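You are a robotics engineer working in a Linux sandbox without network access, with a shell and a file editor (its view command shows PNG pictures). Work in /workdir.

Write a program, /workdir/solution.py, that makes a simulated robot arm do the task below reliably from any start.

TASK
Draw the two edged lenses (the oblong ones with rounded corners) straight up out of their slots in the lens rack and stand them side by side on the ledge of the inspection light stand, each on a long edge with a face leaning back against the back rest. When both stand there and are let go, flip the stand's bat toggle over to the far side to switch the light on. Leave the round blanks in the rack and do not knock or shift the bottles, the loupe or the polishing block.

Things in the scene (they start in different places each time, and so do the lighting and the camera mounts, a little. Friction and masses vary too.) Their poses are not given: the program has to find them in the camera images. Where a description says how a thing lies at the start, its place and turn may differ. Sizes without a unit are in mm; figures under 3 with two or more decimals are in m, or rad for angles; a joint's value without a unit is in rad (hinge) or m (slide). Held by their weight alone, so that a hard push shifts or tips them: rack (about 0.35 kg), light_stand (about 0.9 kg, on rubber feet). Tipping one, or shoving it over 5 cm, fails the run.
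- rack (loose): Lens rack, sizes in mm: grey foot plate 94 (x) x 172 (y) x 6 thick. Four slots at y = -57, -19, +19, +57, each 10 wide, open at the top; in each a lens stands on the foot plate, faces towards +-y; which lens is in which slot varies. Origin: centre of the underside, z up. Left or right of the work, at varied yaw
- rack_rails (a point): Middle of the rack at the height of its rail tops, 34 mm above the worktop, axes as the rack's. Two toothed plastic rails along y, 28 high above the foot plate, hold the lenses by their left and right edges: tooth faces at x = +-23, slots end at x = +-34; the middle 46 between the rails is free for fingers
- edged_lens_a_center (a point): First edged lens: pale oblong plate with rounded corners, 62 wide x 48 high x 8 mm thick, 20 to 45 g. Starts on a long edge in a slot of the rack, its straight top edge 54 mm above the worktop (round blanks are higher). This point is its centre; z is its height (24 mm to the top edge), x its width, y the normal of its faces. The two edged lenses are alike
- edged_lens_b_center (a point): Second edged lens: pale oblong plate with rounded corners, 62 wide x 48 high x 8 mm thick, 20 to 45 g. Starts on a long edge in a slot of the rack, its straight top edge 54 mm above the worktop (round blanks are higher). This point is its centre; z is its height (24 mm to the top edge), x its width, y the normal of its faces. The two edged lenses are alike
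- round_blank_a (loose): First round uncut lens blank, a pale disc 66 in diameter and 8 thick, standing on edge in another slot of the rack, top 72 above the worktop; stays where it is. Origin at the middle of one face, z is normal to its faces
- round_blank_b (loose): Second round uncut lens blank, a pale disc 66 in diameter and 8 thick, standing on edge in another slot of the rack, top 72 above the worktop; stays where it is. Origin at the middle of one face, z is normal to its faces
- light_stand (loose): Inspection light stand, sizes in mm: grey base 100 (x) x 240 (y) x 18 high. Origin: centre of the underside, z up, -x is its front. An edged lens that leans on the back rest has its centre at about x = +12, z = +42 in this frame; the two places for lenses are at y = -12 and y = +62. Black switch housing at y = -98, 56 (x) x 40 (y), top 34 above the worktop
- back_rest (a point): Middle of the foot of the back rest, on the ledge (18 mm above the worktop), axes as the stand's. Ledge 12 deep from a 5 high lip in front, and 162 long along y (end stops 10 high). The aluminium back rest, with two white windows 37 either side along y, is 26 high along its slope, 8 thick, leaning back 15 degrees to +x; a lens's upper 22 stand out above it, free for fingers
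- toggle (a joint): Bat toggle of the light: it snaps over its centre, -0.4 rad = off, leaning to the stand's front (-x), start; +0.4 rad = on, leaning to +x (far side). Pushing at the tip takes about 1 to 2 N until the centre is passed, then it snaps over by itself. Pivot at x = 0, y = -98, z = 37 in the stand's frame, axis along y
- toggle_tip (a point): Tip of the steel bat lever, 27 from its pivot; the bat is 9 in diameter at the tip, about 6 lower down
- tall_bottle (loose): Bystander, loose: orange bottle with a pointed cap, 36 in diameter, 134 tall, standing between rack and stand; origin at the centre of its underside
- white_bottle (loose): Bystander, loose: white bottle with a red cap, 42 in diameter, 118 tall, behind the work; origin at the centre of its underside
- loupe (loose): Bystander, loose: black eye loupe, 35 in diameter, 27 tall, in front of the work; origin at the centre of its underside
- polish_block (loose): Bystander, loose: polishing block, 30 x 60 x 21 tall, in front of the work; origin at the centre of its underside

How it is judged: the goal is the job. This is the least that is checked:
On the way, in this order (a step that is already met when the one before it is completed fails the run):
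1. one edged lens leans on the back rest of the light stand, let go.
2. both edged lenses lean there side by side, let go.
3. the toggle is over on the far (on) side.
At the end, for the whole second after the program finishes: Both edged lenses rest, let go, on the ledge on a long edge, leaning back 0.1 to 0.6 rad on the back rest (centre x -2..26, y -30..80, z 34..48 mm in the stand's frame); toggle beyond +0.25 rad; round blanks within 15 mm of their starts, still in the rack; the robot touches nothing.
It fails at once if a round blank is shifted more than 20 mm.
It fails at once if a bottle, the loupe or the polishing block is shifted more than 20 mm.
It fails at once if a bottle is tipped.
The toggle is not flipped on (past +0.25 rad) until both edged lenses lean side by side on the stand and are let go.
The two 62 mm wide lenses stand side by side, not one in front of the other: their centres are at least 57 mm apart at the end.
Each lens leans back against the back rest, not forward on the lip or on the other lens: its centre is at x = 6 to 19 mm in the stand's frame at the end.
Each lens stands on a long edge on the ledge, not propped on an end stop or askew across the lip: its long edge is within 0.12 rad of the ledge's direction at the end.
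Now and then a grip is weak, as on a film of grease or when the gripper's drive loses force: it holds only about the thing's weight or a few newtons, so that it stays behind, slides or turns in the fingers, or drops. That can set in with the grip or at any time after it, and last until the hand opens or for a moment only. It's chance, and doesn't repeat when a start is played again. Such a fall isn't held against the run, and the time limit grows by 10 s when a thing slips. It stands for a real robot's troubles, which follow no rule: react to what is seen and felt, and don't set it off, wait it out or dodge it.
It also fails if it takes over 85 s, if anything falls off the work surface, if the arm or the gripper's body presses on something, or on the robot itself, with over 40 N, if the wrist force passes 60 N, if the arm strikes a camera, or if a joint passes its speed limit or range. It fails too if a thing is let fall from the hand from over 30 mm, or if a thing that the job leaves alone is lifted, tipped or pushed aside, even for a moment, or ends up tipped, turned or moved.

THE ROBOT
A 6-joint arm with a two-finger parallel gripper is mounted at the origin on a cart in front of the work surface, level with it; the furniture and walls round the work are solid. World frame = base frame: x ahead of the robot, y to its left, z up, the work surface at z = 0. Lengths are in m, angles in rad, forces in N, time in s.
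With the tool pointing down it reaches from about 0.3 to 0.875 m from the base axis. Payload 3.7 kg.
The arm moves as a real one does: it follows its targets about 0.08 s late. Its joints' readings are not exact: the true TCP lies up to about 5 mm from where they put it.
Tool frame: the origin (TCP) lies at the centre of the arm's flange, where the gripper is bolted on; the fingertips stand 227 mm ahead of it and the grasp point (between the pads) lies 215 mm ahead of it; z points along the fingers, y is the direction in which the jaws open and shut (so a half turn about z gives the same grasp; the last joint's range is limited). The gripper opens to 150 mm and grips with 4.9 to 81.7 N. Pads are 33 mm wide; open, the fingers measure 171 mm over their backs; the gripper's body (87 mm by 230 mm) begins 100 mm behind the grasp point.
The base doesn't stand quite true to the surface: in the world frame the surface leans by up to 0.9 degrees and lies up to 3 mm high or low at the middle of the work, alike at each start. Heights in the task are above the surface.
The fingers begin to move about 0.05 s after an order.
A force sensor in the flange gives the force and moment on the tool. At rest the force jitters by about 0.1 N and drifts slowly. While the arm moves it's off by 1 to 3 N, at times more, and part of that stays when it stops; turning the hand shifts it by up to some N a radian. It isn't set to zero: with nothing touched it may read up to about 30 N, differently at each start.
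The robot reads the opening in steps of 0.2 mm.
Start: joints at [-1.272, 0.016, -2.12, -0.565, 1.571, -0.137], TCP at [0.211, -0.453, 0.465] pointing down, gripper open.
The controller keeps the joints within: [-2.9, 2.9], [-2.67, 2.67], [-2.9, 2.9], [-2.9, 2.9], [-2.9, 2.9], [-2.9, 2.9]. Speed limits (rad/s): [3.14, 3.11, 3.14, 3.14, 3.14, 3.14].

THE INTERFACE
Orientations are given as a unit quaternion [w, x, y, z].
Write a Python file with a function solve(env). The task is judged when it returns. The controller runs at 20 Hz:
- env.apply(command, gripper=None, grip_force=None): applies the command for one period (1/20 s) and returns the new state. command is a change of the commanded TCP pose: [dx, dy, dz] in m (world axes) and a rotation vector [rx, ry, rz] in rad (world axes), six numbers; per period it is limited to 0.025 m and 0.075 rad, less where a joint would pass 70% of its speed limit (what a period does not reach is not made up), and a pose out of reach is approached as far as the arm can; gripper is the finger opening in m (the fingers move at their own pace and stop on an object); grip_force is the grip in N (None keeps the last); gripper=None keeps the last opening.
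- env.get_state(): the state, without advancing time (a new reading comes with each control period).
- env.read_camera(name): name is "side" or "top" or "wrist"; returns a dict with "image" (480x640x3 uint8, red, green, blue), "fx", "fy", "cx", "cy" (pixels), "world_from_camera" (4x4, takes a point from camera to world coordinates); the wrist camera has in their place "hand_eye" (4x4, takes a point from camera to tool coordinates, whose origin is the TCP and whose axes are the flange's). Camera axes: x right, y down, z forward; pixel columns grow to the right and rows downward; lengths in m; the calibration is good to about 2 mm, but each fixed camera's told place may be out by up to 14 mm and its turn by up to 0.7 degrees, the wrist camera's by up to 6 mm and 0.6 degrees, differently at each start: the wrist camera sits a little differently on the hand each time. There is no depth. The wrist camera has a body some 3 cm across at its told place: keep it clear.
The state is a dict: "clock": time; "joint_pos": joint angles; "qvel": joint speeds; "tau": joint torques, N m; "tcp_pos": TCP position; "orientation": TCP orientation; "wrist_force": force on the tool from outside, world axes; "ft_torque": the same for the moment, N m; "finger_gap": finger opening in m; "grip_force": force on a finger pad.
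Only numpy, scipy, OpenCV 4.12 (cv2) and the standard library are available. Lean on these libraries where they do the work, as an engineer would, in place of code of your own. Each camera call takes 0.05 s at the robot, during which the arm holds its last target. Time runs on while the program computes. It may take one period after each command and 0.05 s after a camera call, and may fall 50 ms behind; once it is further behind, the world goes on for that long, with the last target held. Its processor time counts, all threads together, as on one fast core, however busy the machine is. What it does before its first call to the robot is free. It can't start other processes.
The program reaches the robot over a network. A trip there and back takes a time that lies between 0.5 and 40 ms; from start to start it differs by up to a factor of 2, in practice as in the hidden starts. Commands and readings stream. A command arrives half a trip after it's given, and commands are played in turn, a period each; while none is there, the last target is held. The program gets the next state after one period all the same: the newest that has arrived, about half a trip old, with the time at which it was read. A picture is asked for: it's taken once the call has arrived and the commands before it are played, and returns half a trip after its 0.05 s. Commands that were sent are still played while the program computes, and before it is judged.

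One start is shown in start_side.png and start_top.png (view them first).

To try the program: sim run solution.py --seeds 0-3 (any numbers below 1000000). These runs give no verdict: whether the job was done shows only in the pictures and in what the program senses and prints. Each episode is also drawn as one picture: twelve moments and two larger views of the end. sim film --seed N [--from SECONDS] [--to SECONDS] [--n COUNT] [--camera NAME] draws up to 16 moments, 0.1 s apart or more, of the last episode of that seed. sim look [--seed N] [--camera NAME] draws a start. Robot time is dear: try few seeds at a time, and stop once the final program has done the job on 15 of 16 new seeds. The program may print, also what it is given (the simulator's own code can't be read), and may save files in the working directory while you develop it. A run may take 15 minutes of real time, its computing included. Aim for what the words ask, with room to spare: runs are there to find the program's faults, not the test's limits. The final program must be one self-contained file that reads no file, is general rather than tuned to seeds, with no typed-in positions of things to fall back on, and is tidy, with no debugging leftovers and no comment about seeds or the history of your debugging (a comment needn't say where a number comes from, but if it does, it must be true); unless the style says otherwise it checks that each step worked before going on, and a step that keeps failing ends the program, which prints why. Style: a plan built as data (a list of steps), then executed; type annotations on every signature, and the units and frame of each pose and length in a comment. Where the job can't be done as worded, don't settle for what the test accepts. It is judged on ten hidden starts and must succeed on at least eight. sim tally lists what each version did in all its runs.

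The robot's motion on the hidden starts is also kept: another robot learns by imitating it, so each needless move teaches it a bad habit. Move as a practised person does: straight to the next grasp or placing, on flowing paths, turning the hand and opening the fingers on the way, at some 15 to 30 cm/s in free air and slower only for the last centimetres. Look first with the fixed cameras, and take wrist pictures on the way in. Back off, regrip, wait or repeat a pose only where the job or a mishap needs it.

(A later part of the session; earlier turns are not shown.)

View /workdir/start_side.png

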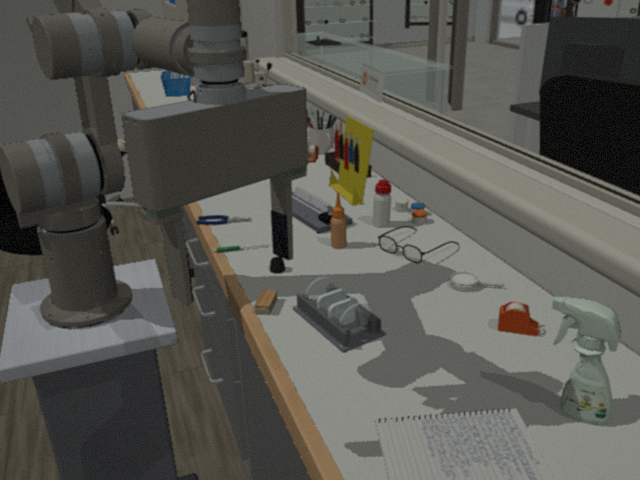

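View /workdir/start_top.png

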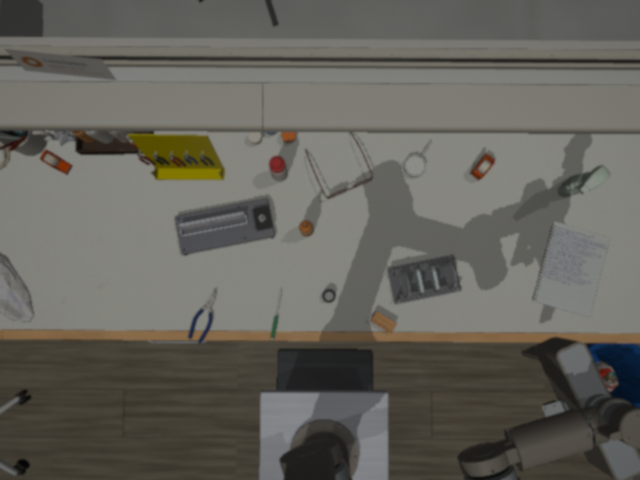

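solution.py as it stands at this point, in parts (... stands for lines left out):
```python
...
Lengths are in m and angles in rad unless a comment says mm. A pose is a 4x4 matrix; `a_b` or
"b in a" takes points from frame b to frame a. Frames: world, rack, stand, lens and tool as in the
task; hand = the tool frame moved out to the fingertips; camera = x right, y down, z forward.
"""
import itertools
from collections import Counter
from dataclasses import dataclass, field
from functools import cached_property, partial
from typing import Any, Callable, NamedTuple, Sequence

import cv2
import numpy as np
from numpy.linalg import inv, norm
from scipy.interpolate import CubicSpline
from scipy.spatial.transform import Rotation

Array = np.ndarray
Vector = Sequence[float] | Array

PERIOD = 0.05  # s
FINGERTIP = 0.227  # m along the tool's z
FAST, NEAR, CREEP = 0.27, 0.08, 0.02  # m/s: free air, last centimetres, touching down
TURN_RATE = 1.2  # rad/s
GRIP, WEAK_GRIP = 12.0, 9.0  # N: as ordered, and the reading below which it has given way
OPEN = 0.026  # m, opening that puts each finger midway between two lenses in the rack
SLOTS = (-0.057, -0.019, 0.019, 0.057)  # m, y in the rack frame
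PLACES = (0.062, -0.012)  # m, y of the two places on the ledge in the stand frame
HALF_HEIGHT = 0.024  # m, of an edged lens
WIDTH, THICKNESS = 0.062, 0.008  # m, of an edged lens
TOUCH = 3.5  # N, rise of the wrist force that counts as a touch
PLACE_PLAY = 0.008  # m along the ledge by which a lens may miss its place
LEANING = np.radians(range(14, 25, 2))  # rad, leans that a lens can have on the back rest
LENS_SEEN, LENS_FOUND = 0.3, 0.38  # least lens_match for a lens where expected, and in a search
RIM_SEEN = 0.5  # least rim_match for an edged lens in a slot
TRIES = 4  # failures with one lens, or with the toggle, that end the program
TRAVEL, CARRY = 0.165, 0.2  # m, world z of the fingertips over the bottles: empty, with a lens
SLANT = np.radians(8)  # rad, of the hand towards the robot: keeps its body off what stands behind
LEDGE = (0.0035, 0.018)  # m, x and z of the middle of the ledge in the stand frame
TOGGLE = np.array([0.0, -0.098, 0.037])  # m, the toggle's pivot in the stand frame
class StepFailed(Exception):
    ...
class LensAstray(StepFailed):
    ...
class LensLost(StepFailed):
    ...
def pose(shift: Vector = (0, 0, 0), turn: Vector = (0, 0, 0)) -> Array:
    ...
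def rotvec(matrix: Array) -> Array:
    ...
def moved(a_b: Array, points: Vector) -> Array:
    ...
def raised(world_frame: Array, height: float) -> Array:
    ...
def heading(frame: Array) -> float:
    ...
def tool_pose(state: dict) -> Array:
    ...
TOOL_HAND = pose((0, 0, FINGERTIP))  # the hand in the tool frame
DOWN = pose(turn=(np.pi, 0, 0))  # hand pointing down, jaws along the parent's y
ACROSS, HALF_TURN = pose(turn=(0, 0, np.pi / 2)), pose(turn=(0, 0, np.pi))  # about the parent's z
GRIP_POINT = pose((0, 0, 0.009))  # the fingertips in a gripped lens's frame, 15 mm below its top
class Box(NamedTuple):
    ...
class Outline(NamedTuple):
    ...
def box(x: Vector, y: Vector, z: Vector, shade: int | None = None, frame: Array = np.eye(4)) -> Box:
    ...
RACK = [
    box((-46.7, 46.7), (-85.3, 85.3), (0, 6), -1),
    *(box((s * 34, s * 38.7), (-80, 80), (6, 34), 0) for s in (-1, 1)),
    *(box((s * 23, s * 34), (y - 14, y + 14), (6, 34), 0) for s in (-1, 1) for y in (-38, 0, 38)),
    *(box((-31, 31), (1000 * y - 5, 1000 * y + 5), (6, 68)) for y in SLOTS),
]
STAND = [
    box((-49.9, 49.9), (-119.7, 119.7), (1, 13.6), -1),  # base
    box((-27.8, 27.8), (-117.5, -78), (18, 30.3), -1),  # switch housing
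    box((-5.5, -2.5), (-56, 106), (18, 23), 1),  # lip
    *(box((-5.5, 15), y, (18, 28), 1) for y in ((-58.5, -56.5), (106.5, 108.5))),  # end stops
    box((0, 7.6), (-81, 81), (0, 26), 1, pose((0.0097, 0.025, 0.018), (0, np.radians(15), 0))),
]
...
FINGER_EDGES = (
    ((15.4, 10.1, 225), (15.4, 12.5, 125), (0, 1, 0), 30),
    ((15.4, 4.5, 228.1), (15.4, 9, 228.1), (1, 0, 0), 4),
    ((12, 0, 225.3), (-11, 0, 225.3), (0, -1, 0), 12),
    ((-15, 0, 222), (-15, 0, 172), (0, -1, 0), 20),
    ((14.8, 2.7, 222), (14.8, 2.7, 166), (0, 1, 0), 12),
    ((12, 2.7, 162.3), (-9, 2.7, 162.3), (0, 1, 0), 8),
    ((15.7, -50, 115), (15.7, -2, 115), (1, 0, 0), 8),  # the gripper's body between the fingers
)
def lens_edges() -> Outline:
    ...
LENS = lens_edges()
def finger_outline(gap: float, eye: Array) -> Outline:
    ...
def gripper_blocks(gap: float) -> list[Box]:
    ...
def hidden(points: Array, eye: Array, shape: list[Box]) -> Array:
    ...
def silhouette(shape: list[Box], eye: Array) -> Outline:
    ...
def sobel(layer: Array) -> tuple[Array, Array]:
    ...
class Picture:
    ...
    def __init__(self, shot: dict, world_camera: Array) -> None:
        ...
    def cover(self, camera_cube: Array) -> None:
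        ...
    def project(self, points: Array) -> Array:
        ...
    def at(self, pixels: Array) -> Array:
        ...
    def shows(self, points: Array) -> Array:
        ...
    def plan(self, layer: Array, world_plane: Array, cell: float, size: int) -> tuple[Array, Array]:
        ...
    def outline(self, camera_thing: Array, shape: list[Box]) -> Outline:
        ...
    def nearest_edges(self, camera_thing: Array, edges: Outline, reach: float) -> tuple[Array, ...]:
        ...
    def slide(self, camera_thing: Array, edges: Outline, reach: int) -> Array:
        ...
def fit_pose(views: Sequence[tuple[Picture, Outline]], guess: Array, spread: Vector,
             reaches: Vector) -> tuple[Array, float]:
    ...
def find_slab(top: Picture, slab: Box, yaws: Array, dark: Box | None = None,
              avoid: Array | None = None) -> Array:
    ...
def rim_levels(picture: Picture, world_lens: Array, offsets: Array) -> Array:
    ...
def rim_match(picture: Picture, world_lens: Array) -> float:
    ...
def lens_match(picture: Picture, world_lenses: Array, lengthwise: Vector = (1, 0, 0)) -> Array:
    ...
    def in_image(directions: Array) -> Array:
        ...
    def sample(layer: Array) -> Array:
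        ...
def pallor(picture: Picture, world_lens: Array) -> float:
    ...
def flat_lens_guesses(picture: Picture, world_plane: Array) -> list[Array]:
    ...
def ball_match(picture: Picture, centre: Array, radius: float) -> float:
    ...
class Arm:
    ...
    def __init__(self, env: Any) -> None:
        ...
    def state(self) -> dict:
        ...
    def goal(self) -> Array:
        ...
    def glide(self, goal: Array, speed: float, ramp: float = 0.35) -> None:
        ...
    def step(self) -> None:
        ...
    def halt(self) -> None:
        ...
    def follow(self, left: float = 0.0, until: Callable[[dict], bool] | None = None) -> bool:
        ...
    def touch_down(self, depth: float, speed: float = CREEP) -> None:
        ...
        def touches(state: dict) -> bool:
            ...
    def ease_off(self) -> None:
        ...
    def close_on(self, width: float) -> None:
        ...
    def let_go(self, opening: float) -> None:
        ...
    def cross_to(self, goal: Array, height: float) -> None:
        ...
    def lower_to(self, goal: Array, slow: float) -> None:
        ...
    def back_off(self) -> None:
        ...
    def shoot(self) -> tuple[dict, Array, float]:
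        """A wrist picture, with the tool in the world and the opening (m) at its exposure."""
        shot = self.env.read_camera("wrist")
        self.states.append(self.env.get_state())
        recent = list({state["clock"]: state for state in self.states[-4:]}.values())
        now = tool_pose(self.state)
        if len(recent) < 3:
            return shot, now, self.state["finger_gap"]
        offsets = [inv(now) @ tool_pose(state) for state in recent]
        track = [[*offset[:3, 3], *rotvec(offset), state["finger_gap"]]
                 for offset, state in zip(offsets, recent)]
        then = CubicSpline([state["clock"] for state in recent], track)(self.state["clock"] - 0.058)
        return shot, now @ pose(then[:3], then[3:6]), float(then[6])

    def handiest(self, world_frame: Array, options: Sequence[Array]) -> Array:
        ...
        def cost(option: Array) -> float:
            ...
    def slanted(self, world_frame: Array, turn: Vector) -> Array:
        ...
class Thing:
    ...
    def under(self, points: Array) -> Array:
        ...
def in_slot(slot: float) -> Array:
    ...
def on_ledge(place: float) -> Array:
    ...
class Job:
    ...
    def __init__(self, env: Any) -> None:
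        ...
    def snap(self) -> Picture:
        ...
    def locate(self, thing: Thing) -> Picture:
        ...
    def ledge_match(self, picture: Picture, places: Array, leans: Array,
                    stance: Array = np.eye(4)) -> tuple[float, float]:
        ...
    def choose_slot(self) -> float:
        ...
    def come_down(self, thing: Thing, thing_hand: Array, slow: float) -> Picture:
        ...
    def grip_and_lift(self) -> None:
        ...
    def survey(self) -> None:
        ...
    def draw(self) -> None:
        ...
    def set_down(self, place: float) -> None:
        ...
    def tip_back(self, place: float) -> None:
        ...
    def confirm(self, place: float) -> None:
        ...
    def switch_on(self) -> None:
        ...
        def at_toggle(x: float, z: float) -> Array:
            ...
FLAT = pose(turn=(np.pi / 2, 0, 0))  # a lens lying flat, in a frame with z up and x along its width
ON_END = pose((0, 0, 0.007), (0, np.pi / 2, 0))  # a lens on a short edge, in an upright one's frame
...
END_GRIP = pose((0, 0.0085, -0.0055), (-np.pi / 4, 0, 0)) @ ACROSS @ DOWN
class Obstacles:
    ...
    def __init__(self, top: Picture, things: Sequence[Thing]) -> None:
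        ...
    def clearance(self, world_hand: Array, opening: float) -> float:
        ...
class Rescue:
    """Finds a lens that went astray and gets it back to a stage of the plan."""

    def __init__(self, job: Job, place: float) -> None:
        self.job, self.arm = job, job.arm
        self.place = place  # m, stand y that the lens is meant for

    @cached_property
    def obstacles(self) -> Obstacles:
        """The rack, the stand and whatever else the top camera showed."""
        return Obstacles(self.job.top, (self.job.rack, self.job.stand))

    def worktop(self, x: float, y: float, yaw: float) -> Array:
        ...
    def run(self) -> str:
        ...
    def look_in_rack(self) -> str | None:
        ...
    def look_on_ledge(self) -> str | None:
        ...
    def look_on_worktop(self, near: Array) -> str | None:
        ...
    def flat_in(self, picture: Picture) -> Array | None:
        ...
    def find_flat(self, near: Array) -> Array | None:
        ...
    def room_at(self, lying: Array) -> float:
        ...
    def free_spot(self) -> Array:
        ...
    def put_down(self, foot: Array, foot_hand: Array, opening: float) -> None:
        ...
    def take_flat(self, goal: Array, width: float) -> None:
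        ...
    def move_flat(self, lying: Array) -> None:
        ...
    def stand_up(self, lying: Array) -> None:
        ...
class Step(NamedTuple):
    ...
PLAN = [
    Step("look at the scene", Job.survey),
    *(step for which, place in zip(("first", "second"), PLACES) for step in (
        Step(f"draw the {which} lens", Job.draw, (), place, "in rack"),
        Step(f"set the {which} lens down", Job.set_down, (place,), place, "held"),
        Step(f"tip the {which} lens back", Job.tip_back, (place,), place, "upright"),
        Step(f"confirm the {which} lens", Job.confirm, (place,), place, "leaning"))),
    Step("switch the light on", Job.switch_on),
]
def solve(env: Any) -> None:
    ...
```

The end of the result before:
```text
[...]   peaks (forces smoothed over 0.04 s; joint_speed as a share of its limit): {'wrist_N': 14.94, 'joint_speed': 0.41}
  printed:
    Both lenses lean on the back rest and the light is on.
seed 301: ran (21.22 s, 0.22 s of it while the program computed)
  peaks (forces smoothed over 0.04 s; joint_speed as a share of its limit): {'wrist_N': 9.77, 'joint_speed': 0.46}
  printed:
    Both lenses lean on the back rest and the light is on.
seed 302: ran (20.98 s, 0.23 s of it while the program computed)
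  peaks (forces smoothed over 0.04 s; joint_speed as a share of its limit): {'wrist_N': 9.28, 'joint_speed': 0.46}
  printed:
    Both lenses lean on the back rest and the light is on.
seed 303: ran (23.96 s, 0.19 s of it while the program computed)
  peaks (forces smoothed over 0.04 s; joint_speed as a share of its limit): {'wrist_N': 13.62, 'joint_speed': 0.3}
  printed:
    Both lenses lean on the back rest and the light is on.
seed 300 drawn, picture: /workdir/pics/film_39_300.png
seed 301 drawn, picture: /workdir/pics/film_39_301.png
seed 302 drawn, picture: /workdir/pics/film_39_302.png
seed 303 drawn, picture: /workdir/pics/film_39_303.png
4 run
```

```bash
cd /workdir && cat > ends.py <<'E'
import sys,glob,cv2,numpy as np,os
rows=[]
for s in sys.argv[1:]:
    f=max(glob.glob(f'pics/film_*_{s}.png'),key=os.path.getmtime);im=cv2.imread(f)
    side=cv2.resize(im[450+70:450+190,900+100:900+220],(450,450),interpolation=cv2.INTER_CUBIC)
    wr=im[675:,75:525];top=cv2.resize(im[675+110:675+335,600+150:600+465],(630,450),interpolation=cv2.INTER_CUBIC)
    r=np.hstack([side,wr,top]);cv2.putText(r,s,(5,30),0,1,(0,0,255),2);rows.append(r)
cv2.imwrite('e.png',np.vstack(rows))
E
python3 ends.py 300 301 302 303; sim tally | tail -4
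```

View /workdir/e.png

```text
version 12, dev.py: 2 runs, on seeds 207,209; peak wrist force 9 N, highest fall 100 mm, largest shift of a thing to be left alone 2 mm
version 13, dev.py: 1 runs, on seeds 209; peak wrist force 30 N, highest fall 117 mm, largest shift of a thing to be left alone 1 mm
version 14, dev.py: 1 runs, on seeds 208; peak wrist force 44 N, highest fall 54 mm, largest shift of a thing to be left alone 2 mm
version 15, solution.py as it stands: 4 runs, on seeds 300-303; peak wrist force 15 N, highest fall 0 mm, largest shift of a thing to be left alone 2 mm
```

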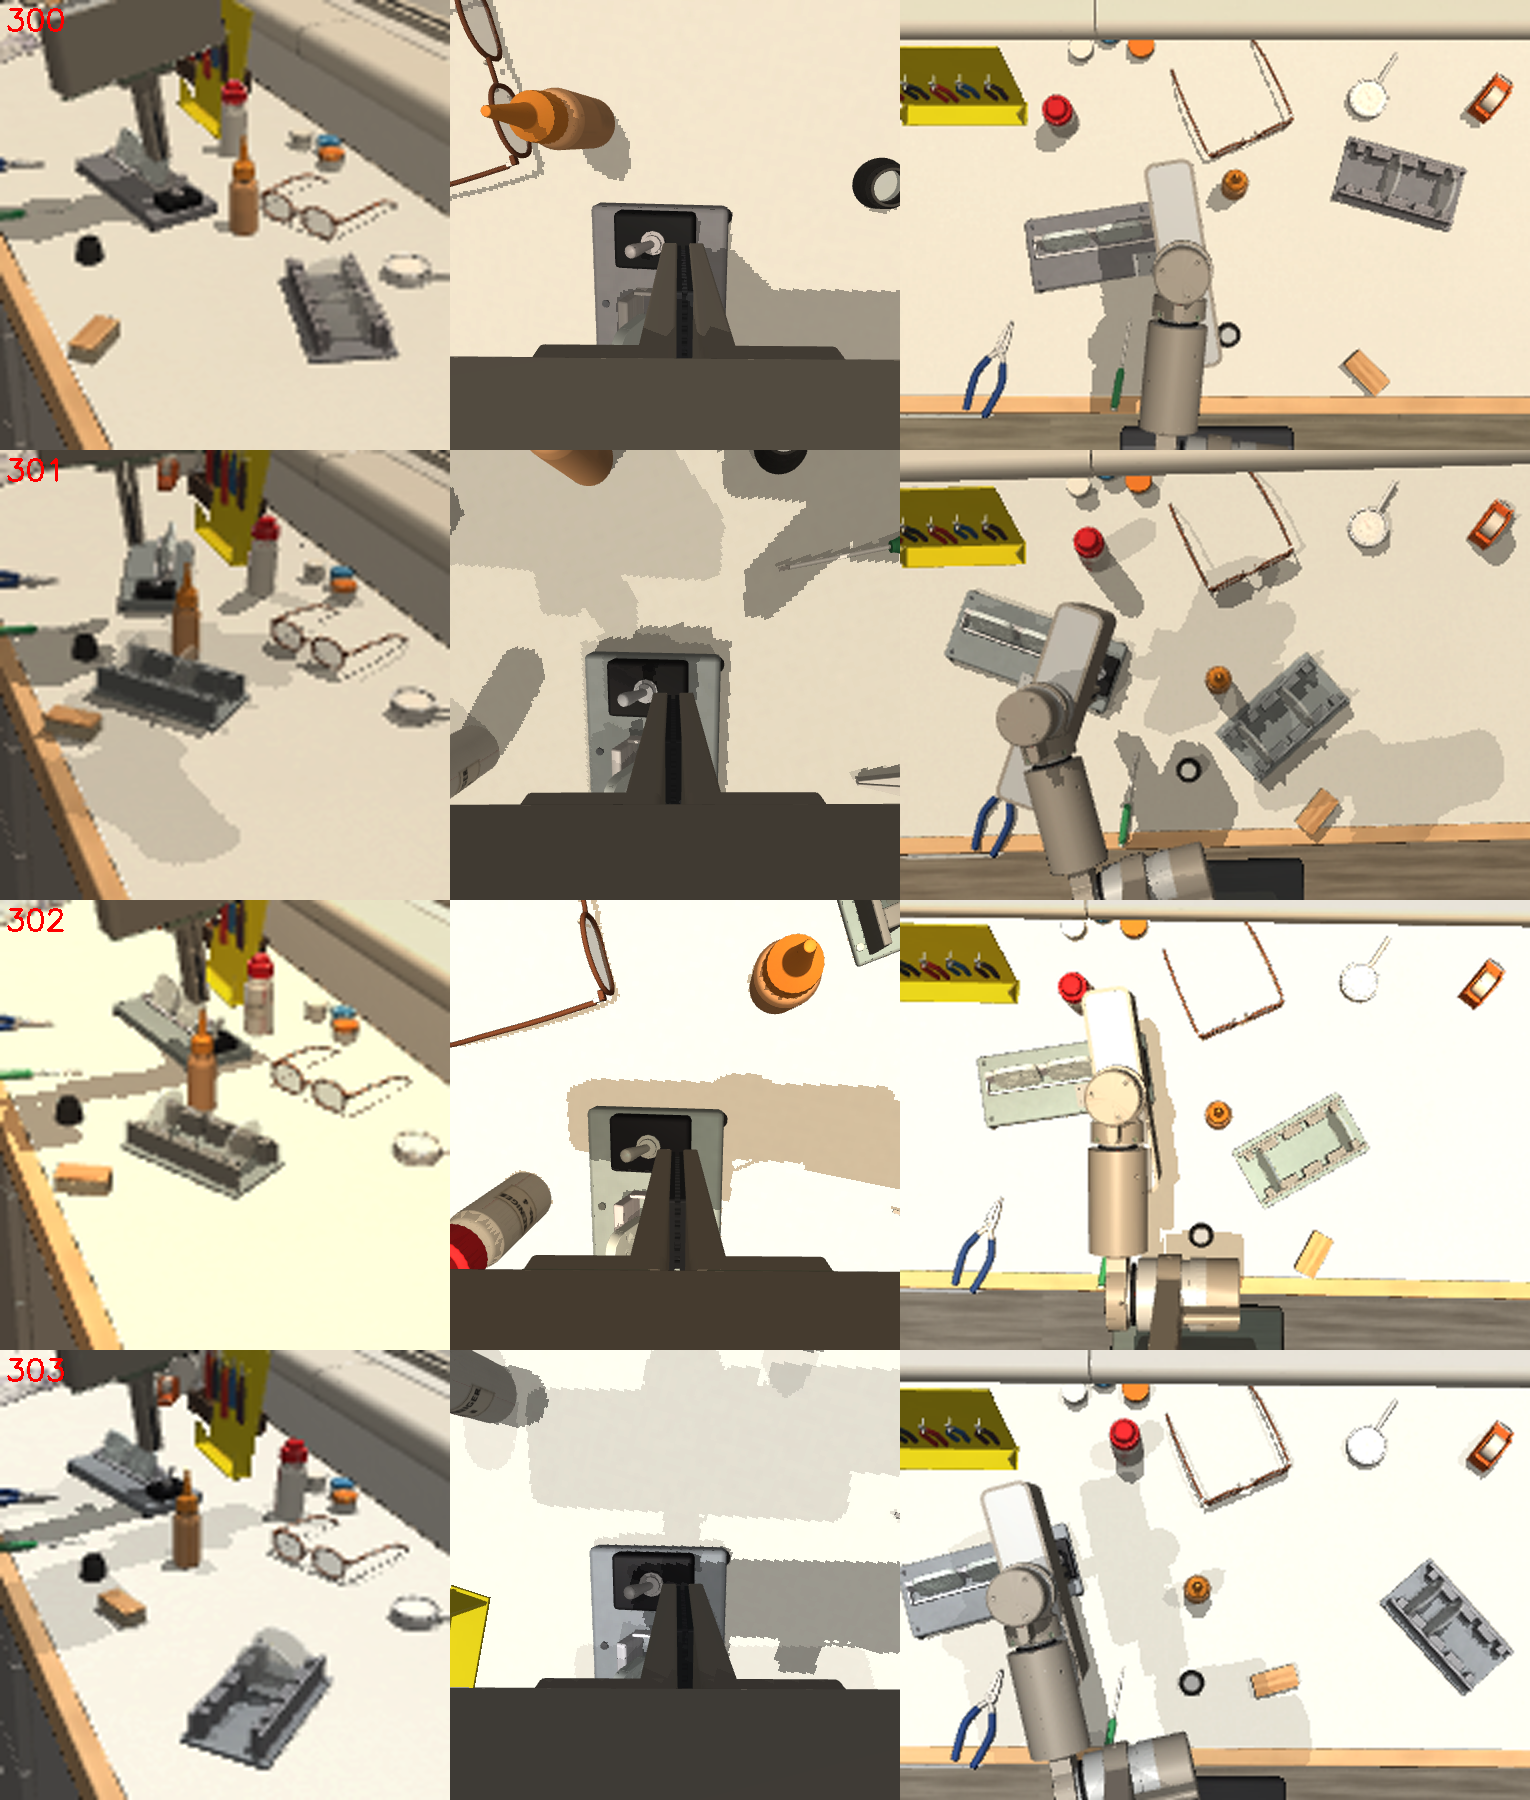

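```bash
cd /workdir && sim run solution.py --seeds 304-307 2>&1 | grep -v drawn; python3 ends.py 304 305 306 307; sim tally | tail -1
```

View /workdir/e.png

```text
seed 304: ran (23.23 s, 0.25 s of it while the program computed)
  peaks (forces smoothed over 0.04 s; joint_speed as a share of its limit): {'wrist_N': 18.3, 'joint_speed': 0.45}
  printed:
    Both lenses lean on the back rest and the light is on.
seed 305: ran (23.39 s, 0.17 s of it while the program computed)
  peaks (forces smoothed over 0.04 s; joint_speed as a share of its limit): {'wrist_N': 12.66, 'joint_speed': 0.43}
  printed:
    Both lenses lean on the back rest and the light is on.
seed 306: ran (21.13 s, 0.23 s of it while the program computed)
  peaks (forces smoothed over 0.04 s; joint_speed as a share of its limit): {'wrist_N': 12.15, 'joint_speed': 0.46}
  printed:
    Both lenses lean on the back rest and the light is on.
seed 307: ran (21.97 s, 0.23 s of it while the program computed)
  peaks (forces smoothed over 0.04 s; joint_speed as a share of its limit): {'wrist_N': 12.91, 'joint_speed': 0.39}
  printed:
    Both lenses lean on the back rest and the light is on.
4 run
version 15, solution.py as it stands: 8 runs, on seeds 300-307; peak wrist force 18 N, highest fall 0 mm, largest shift of a thing to be left alone 2 mm
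```

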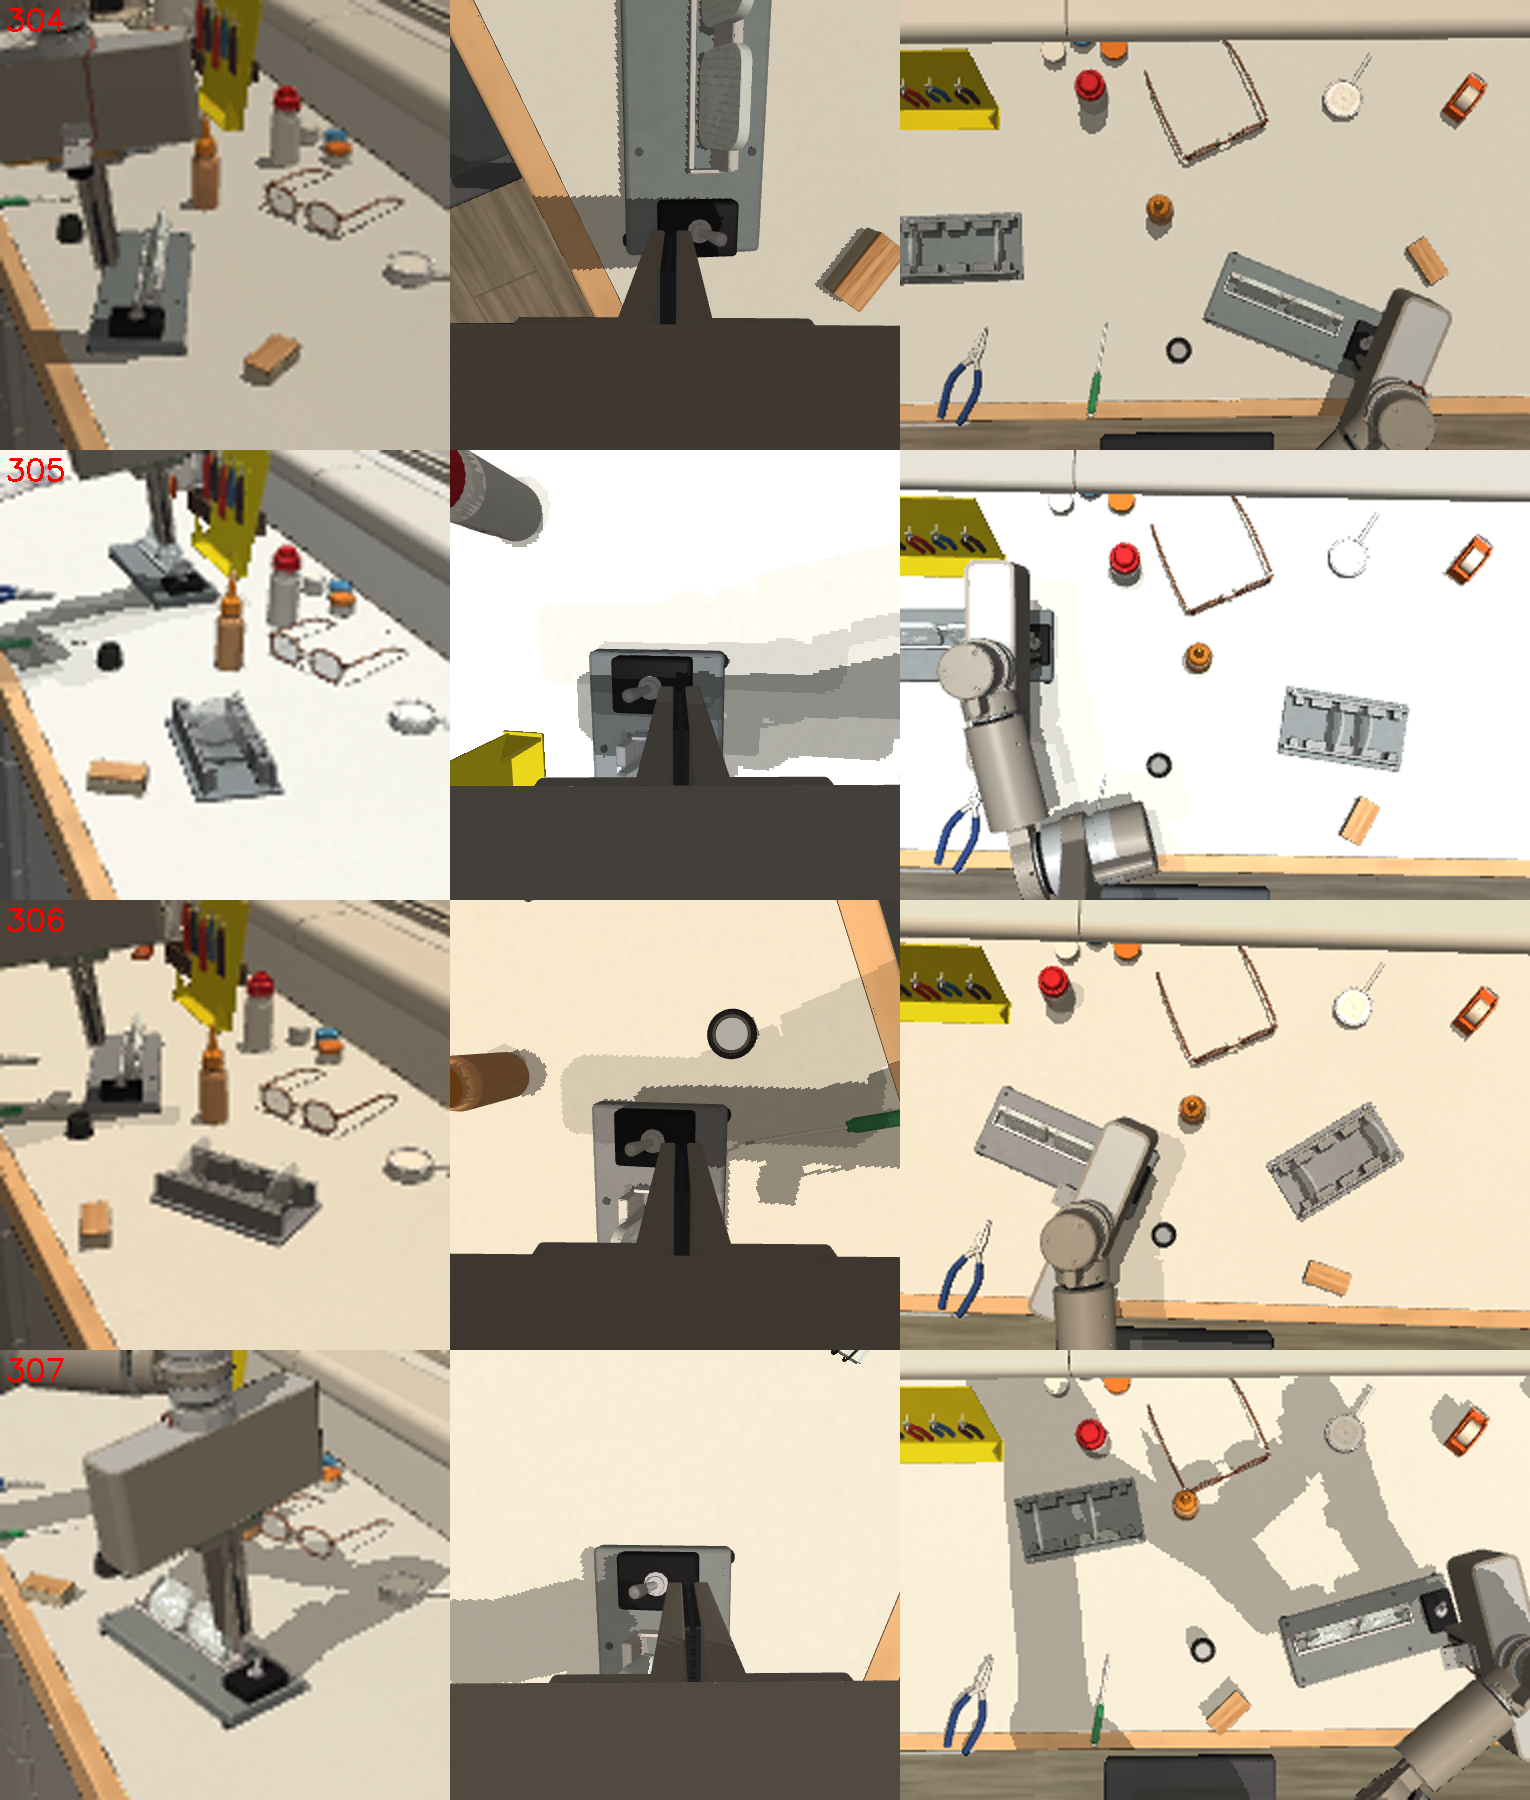

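```bash
cd /workdir && sim run solution.py --seeds 308-311 2>&1 | grep -v drawn; python3 ends.py 308 309 310 311; sim tally | tail -1
```

View /workdir/e.png

```text
seed 308: ran (22.96 s, 0.19 s of it while the program computed)
  peaks (forces smoothed over 0.04 s; joint_speed as a share of its limit): {'wrist_N': 11.29, 'joint_speed': 0.41}
  printed:
    Both lenses lean on the back rest and the light is on.
seed 309: ran (21.76 s, 0.22 s of it while the program computed)
  peaks (forces smoothed over 0.04 s; joint_speed as a share of its limit): {'wrist_N': 15.27, 'joint_speed': 0.53}
  printed:
    Both lenses lean on the back rest and the light is on.
seed 310: ran (21.36 s, 0.24 s of it while the program computed)
  peaks (forces smoothed over 0.04 s; joint_speed as a share of its limit): {'wrist_N': 13.58, 'joint_speed': 0.32}
  printed:
    Both lenses lean on the back rest and the light is on.
seed 311: ran (23.52 s, 0.21 s of it while the program computed)
  peaks (forces smoothed over 0.04 s; joint_speed as a share of its limit): {'wrist_N': 12.21, 'joint_speed': 0.35}
  printed:
    The grip gave way; gripping again.
    Both lenses lean on the back rest and the light is on.
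4 run
version 15, solution.py as it stands: 12 runs, on seeds 300-311; peak wrist force 18 N, highest fall 0 mm, largest shift of a thing to be left alone 2 mm
```

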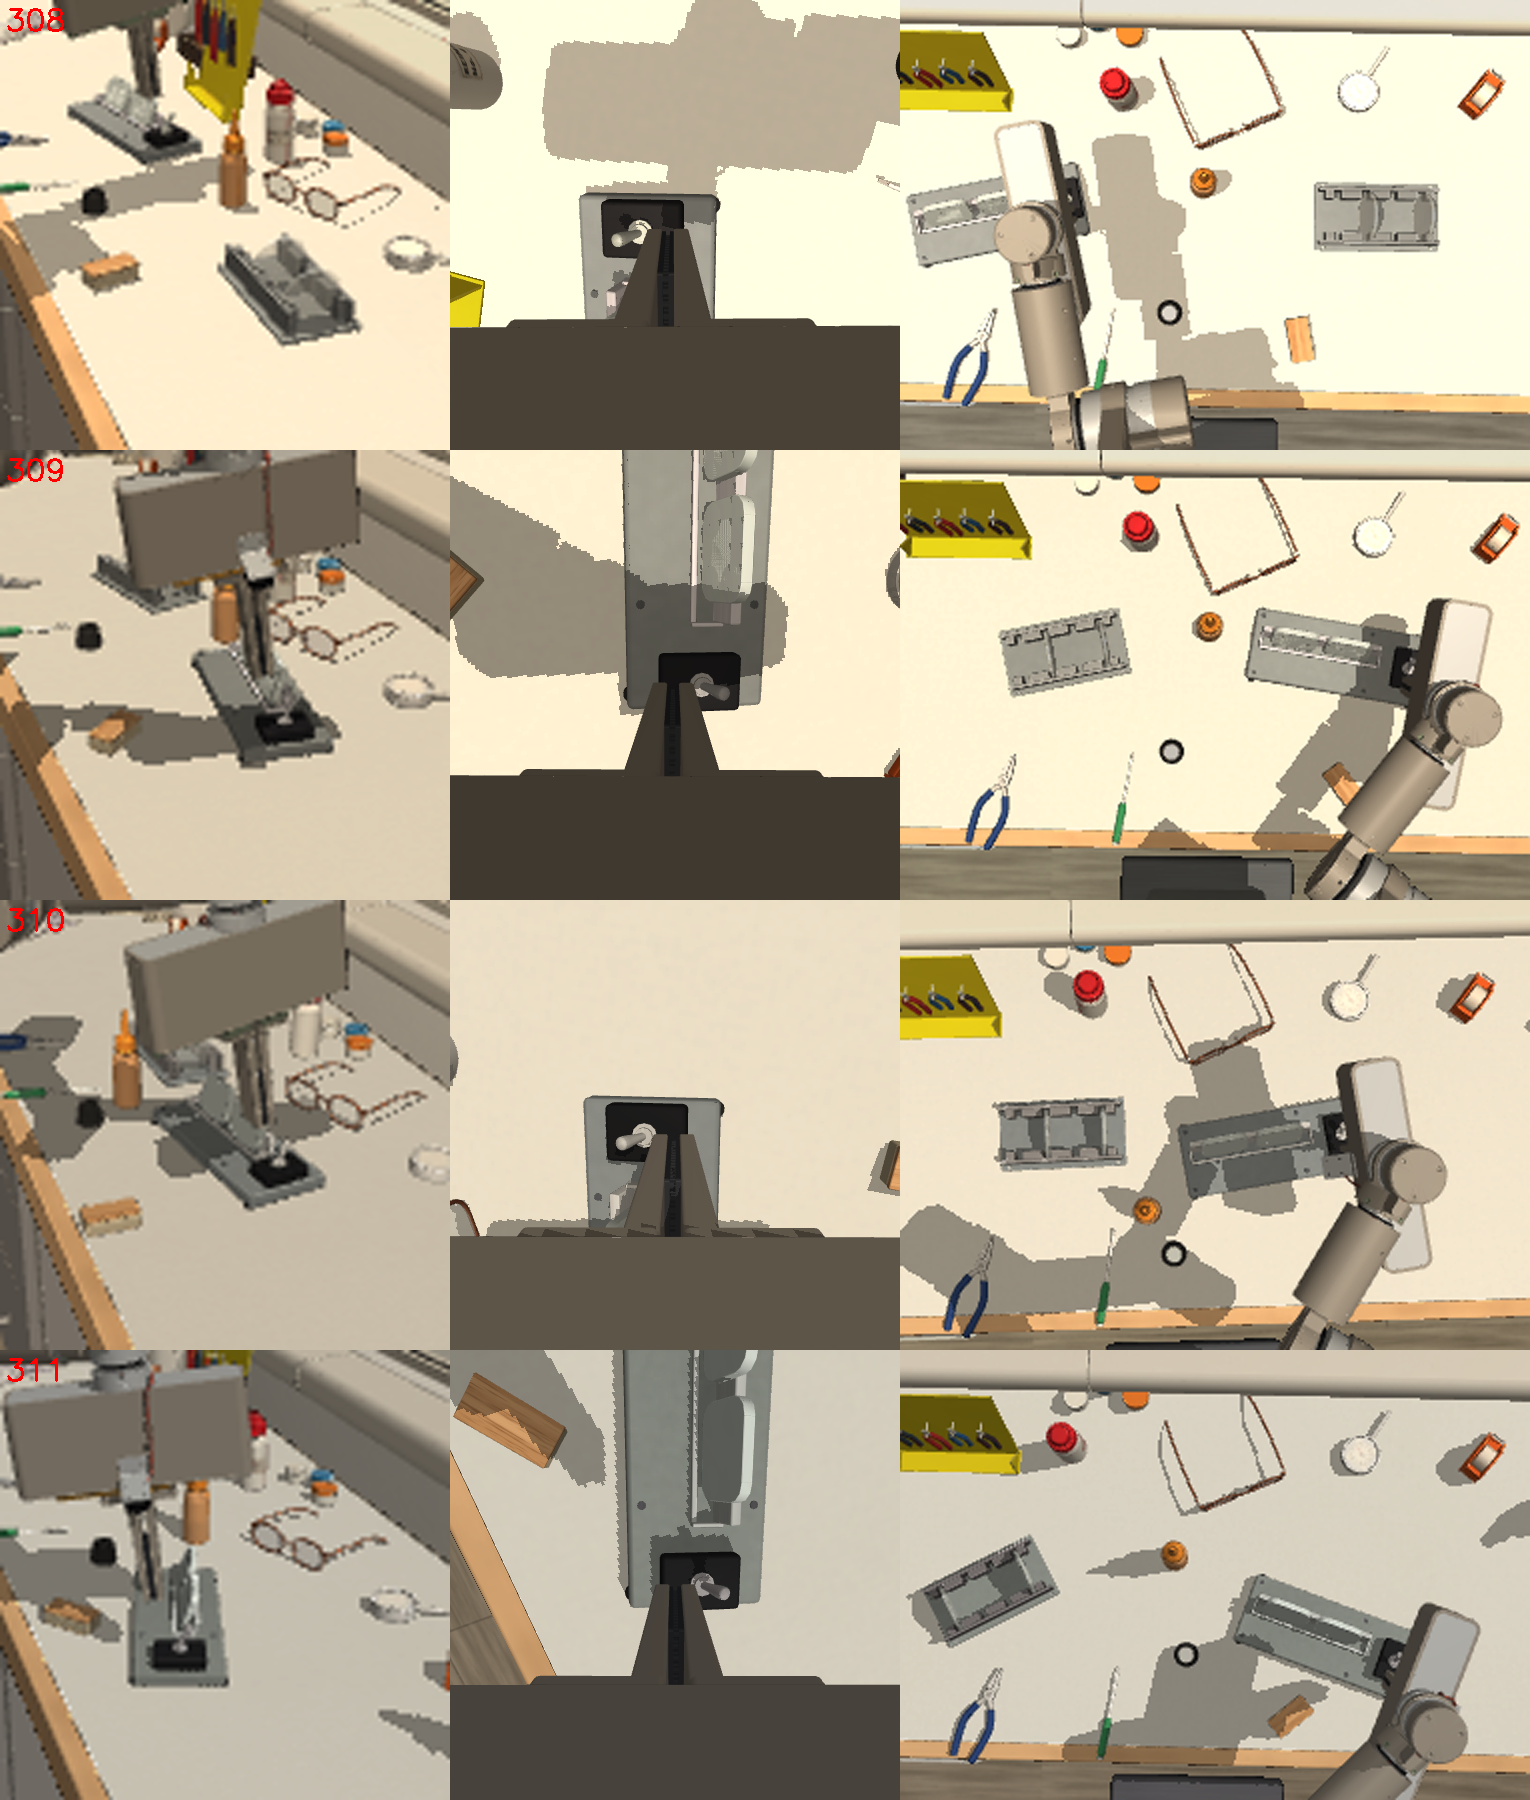

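```bash
cd /workdir && sim run solution.py --seeds 312-315 2>&1 | grep -v drawn; python3 ends.py 312 313 314 315; sim tally | tail -1
```

View /workdir/e.png

```text
seed 312: ran (22.28 s, 0.18 s of it while the program computed)
  peaks (forces smoothed over 0.04 s; joint_speed as a share of its limit): {'wrist_N': 14.5, 'joint_speed': 0.34}
  printed:
    Both lenses lean on the back rest and the light is on.
seed 313: ran (21.83 s, 0.19 s of it while the program computed)
  peaks (forces smoothed over 0.04 s; joint_speed as a share of its limit): {'wrist_N': 12.26, 'joint_speed': 0.32}
  printed:
    Both lenses lean on the back rest and the light is on.
seed 314: ran (21.56 s, 0.23 s of it while the program computed)
  peaks (forces smoothed over 0.04 s; joint_speed as a share of its limit): {'wrist_N': 12.87, 'joint_speed': 0.45}
  printed:
    Both lenses lean on the back rest and the light is on.
seed 315: ran (21.58 s, 0.23 s of it while the program computed)
  peaks (forces smoothed over 0.04 s; joint_speed as a share of its limit): {'wrist_N': 15.7, 'joint_speed': 0.55}
  printed:
    Both lenses lean on the back rest and the light is on.
4 run
version 15, solution.py as it stands: 16 runs, on seeds 300-315; peak wrist force 18 N, highest fall 0 mm, largest shift of a thing to be left alone 2 mm
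```

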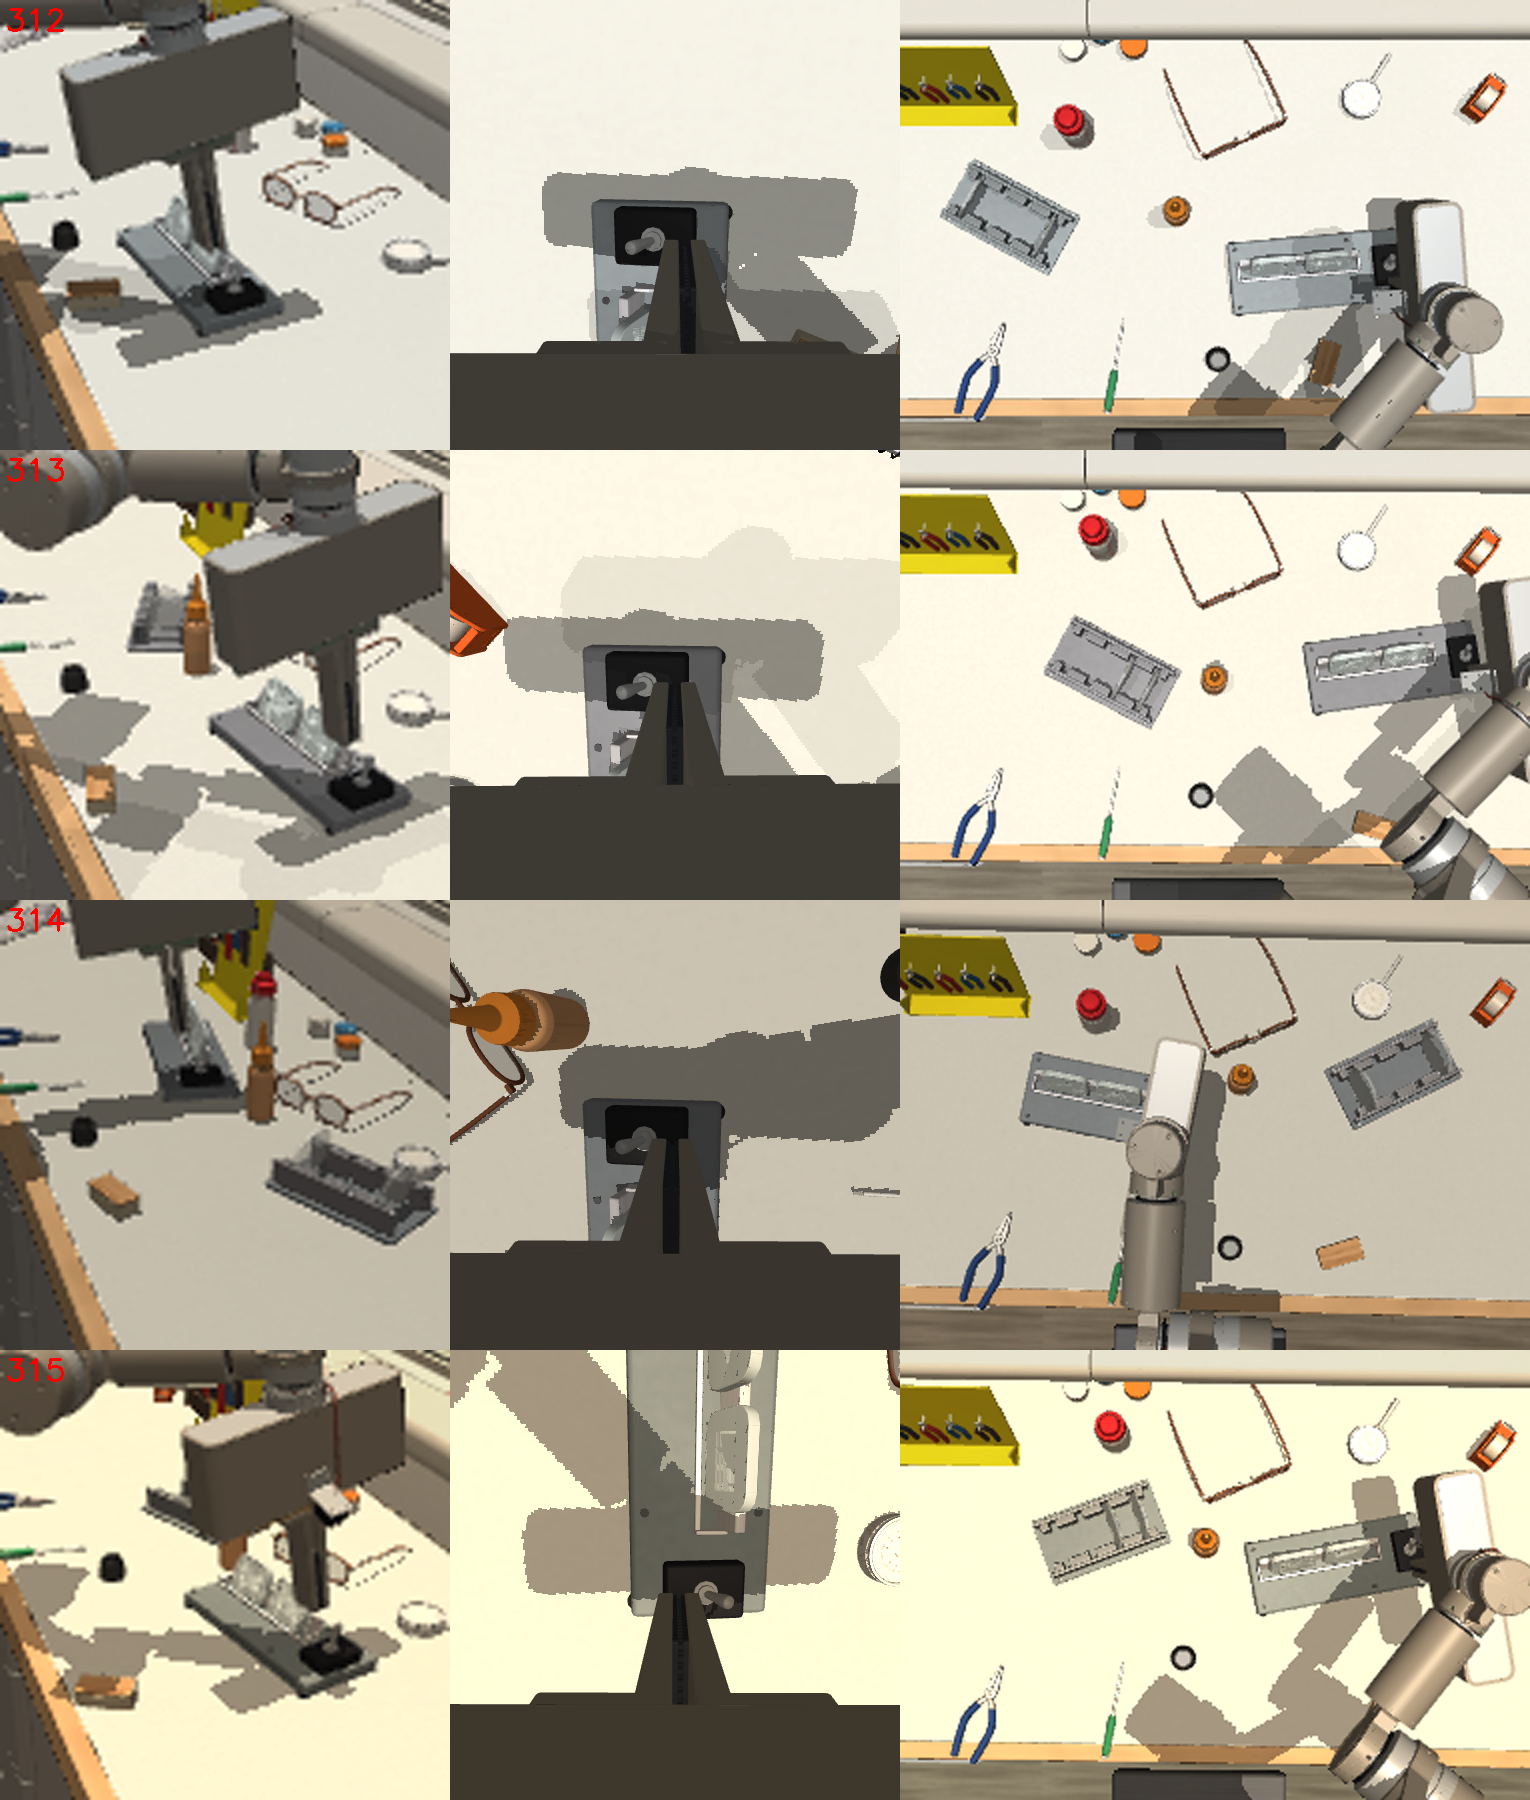

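```bash
cd /workdir && python3 - <<'E'
import ast,re,pickle
src=open('solution.py').read();t=ast.parse(src)
for n in ast.walk(t):
    if isinstance(n,ast.FunctionDef):
        if n.returns is None or any(a.annotation is None and a.arg!='self' for a in n.args.args): print('unannotated',n.name)
        if not n.name.startswith('__') and len(re.findall(r'\b'+n.name+r'\b',src))<2: print('unused',n.name)
for n in set(re.findall(r'\b[A-Z][A-Z_]{3,}\b',src))|{'Counter','field','partial','cached_property','CubicSpline','Callable'}:
    if len(re.findall(r'\b'+n+r'\b',src))<2: print('unused',n)
print([l.strip() for l in src.splitlines() if re.search(r'print\(|seed|debug|\bopen\(',l)])
from solution import *
D=pickle.load(open('data/r_7371_48184.pkl','rb'))
class Fake:
    def __init__(s): s.T=pose((.5,.3,.45))@DOWN;s.t=0;s.gap=.026;s.w=.062
    def get_state(s): return dict(clock=s.t,tcp_pos=s.T[:3,3],orientation=np.roll(Rotation.from_matrix(s.T[:3,:3]).as_quat(),1),finger_gap=s.gap,joint_pos=np.zeros(6),wrist_force=np.zeros(3),grip_force=12)
    def apply(s,c,gripper,grip_force):
        p=s.T[:3,3]+c[:3];s.T=pose(turn=c[3:])@s.T;s.T[:3,3]=p;s.t+=.05
        s.gap=gripper if gripper>0 else max(w for w in (0,.008,.048,.062) if w<=s.gap);return s.get_state()
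j=Job(Fake());j.rack.pose=D['rack'];j.stand.pose=D['stand'];sh=D['shots'][0][3];j.top=Picture(sh,sh['world_from_camera'])
R=Rescue(j,.062);R.move_flat(pose((.5,.38,0),(0,0,1.5)));R.stand_up(R.free_spot());print('holding',j.arm.holding,round(j.env.t,1))
j.arm.back_off();print('still holding after back_off',j.arm.holding,j.arm.opening)
E
sim tally | tail -1
```

```text
unused INTER_NEAREST
unused MORPH_BLACKHAT
unused BORDER_REPLICATE
unused WARP_INVERSE_MAP
['print("The grip gave way; gripping again.")', 'print(f"Could not {step.name}: {why}.")', 'print("Giving up.")', 'print("Both lenses lean on the back rest and the light is on.")']
version 15, solution.py as it stands: 16 runs, on seeds 300-315; peak wrist force 18 N, highest fall 0 mm, largest shift of a thing to be left alone 2 mm
Traceback (most recent call last):
  File "<stdin>", line 19, in <module>
  File "/workdir/solution.py", line 1061, in move_flat
    self.take_flat(lying @ hand, width)
    ~~~~~~~~~~~~~~^^^^^^^^^^^^^^^^^^^^^
  File "/workdir/solution.py", line 1047, in take_flat
    arm.close_on(width)
    ~~~~~~~~~~~~^^^^^^^
  File "/workdir/solution.py", line 574, in close_on
    raise LensAstray("there is no lens between the fingers")
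solution.LensAstray: there is no lens between the fingers
```

```bash
cd /workdir && python3 - <<'E'
import pickle
from solution import *
D=pickle.load(open('data/r_7371_48184.pkl','rb'))
class Fake:
    def __init__(s): s.T=pose((.5,.3,.45))@DOWN;s.t=0;s.gap=.026
    def get_state(s): return dict(clock=s.t,tcp_pos=s.T[:3,3],orientation=np.roll(Rotation.from_matrix(s.T[:3,:3]).as_quat(),1),finger_gap=s.gap,joint_pos=np.zeros(6),wrist_force=np.zeros(3),grip_force=12)
    def apply(s,c,gripper,grip_force):
        p=s.T[:3,3]+c[:3];s.T=pose(turn=c[3:])@s.T;s.T[:3,3]=p;s.t+=.05
        s.gap=gripper if gripper>0 else {64:.048,78:.062,36:.008}.get(round(s.gap*1000),s.gap);return s.get_state()
j=Job(Fake());j.rack.pose=D['rack'];j.stand.pose=D['stand'];sh=D['shots'][0][3];j.top=Picture(sh,sh['world_from_camera'])
R=Rescue(j,.062);R.move_flat(pose((.5,.38,0),(0,0,1.5)));R.stand_up(R.free_spot());print('holding',j.arm.holding,round(j.env.t,1))
j.arm.back_off();print('still holding after back_off',j.arm.holding,j.arm.opening)
E
```

```text
holding True 20.9
still holding after back_off True 0.0
```

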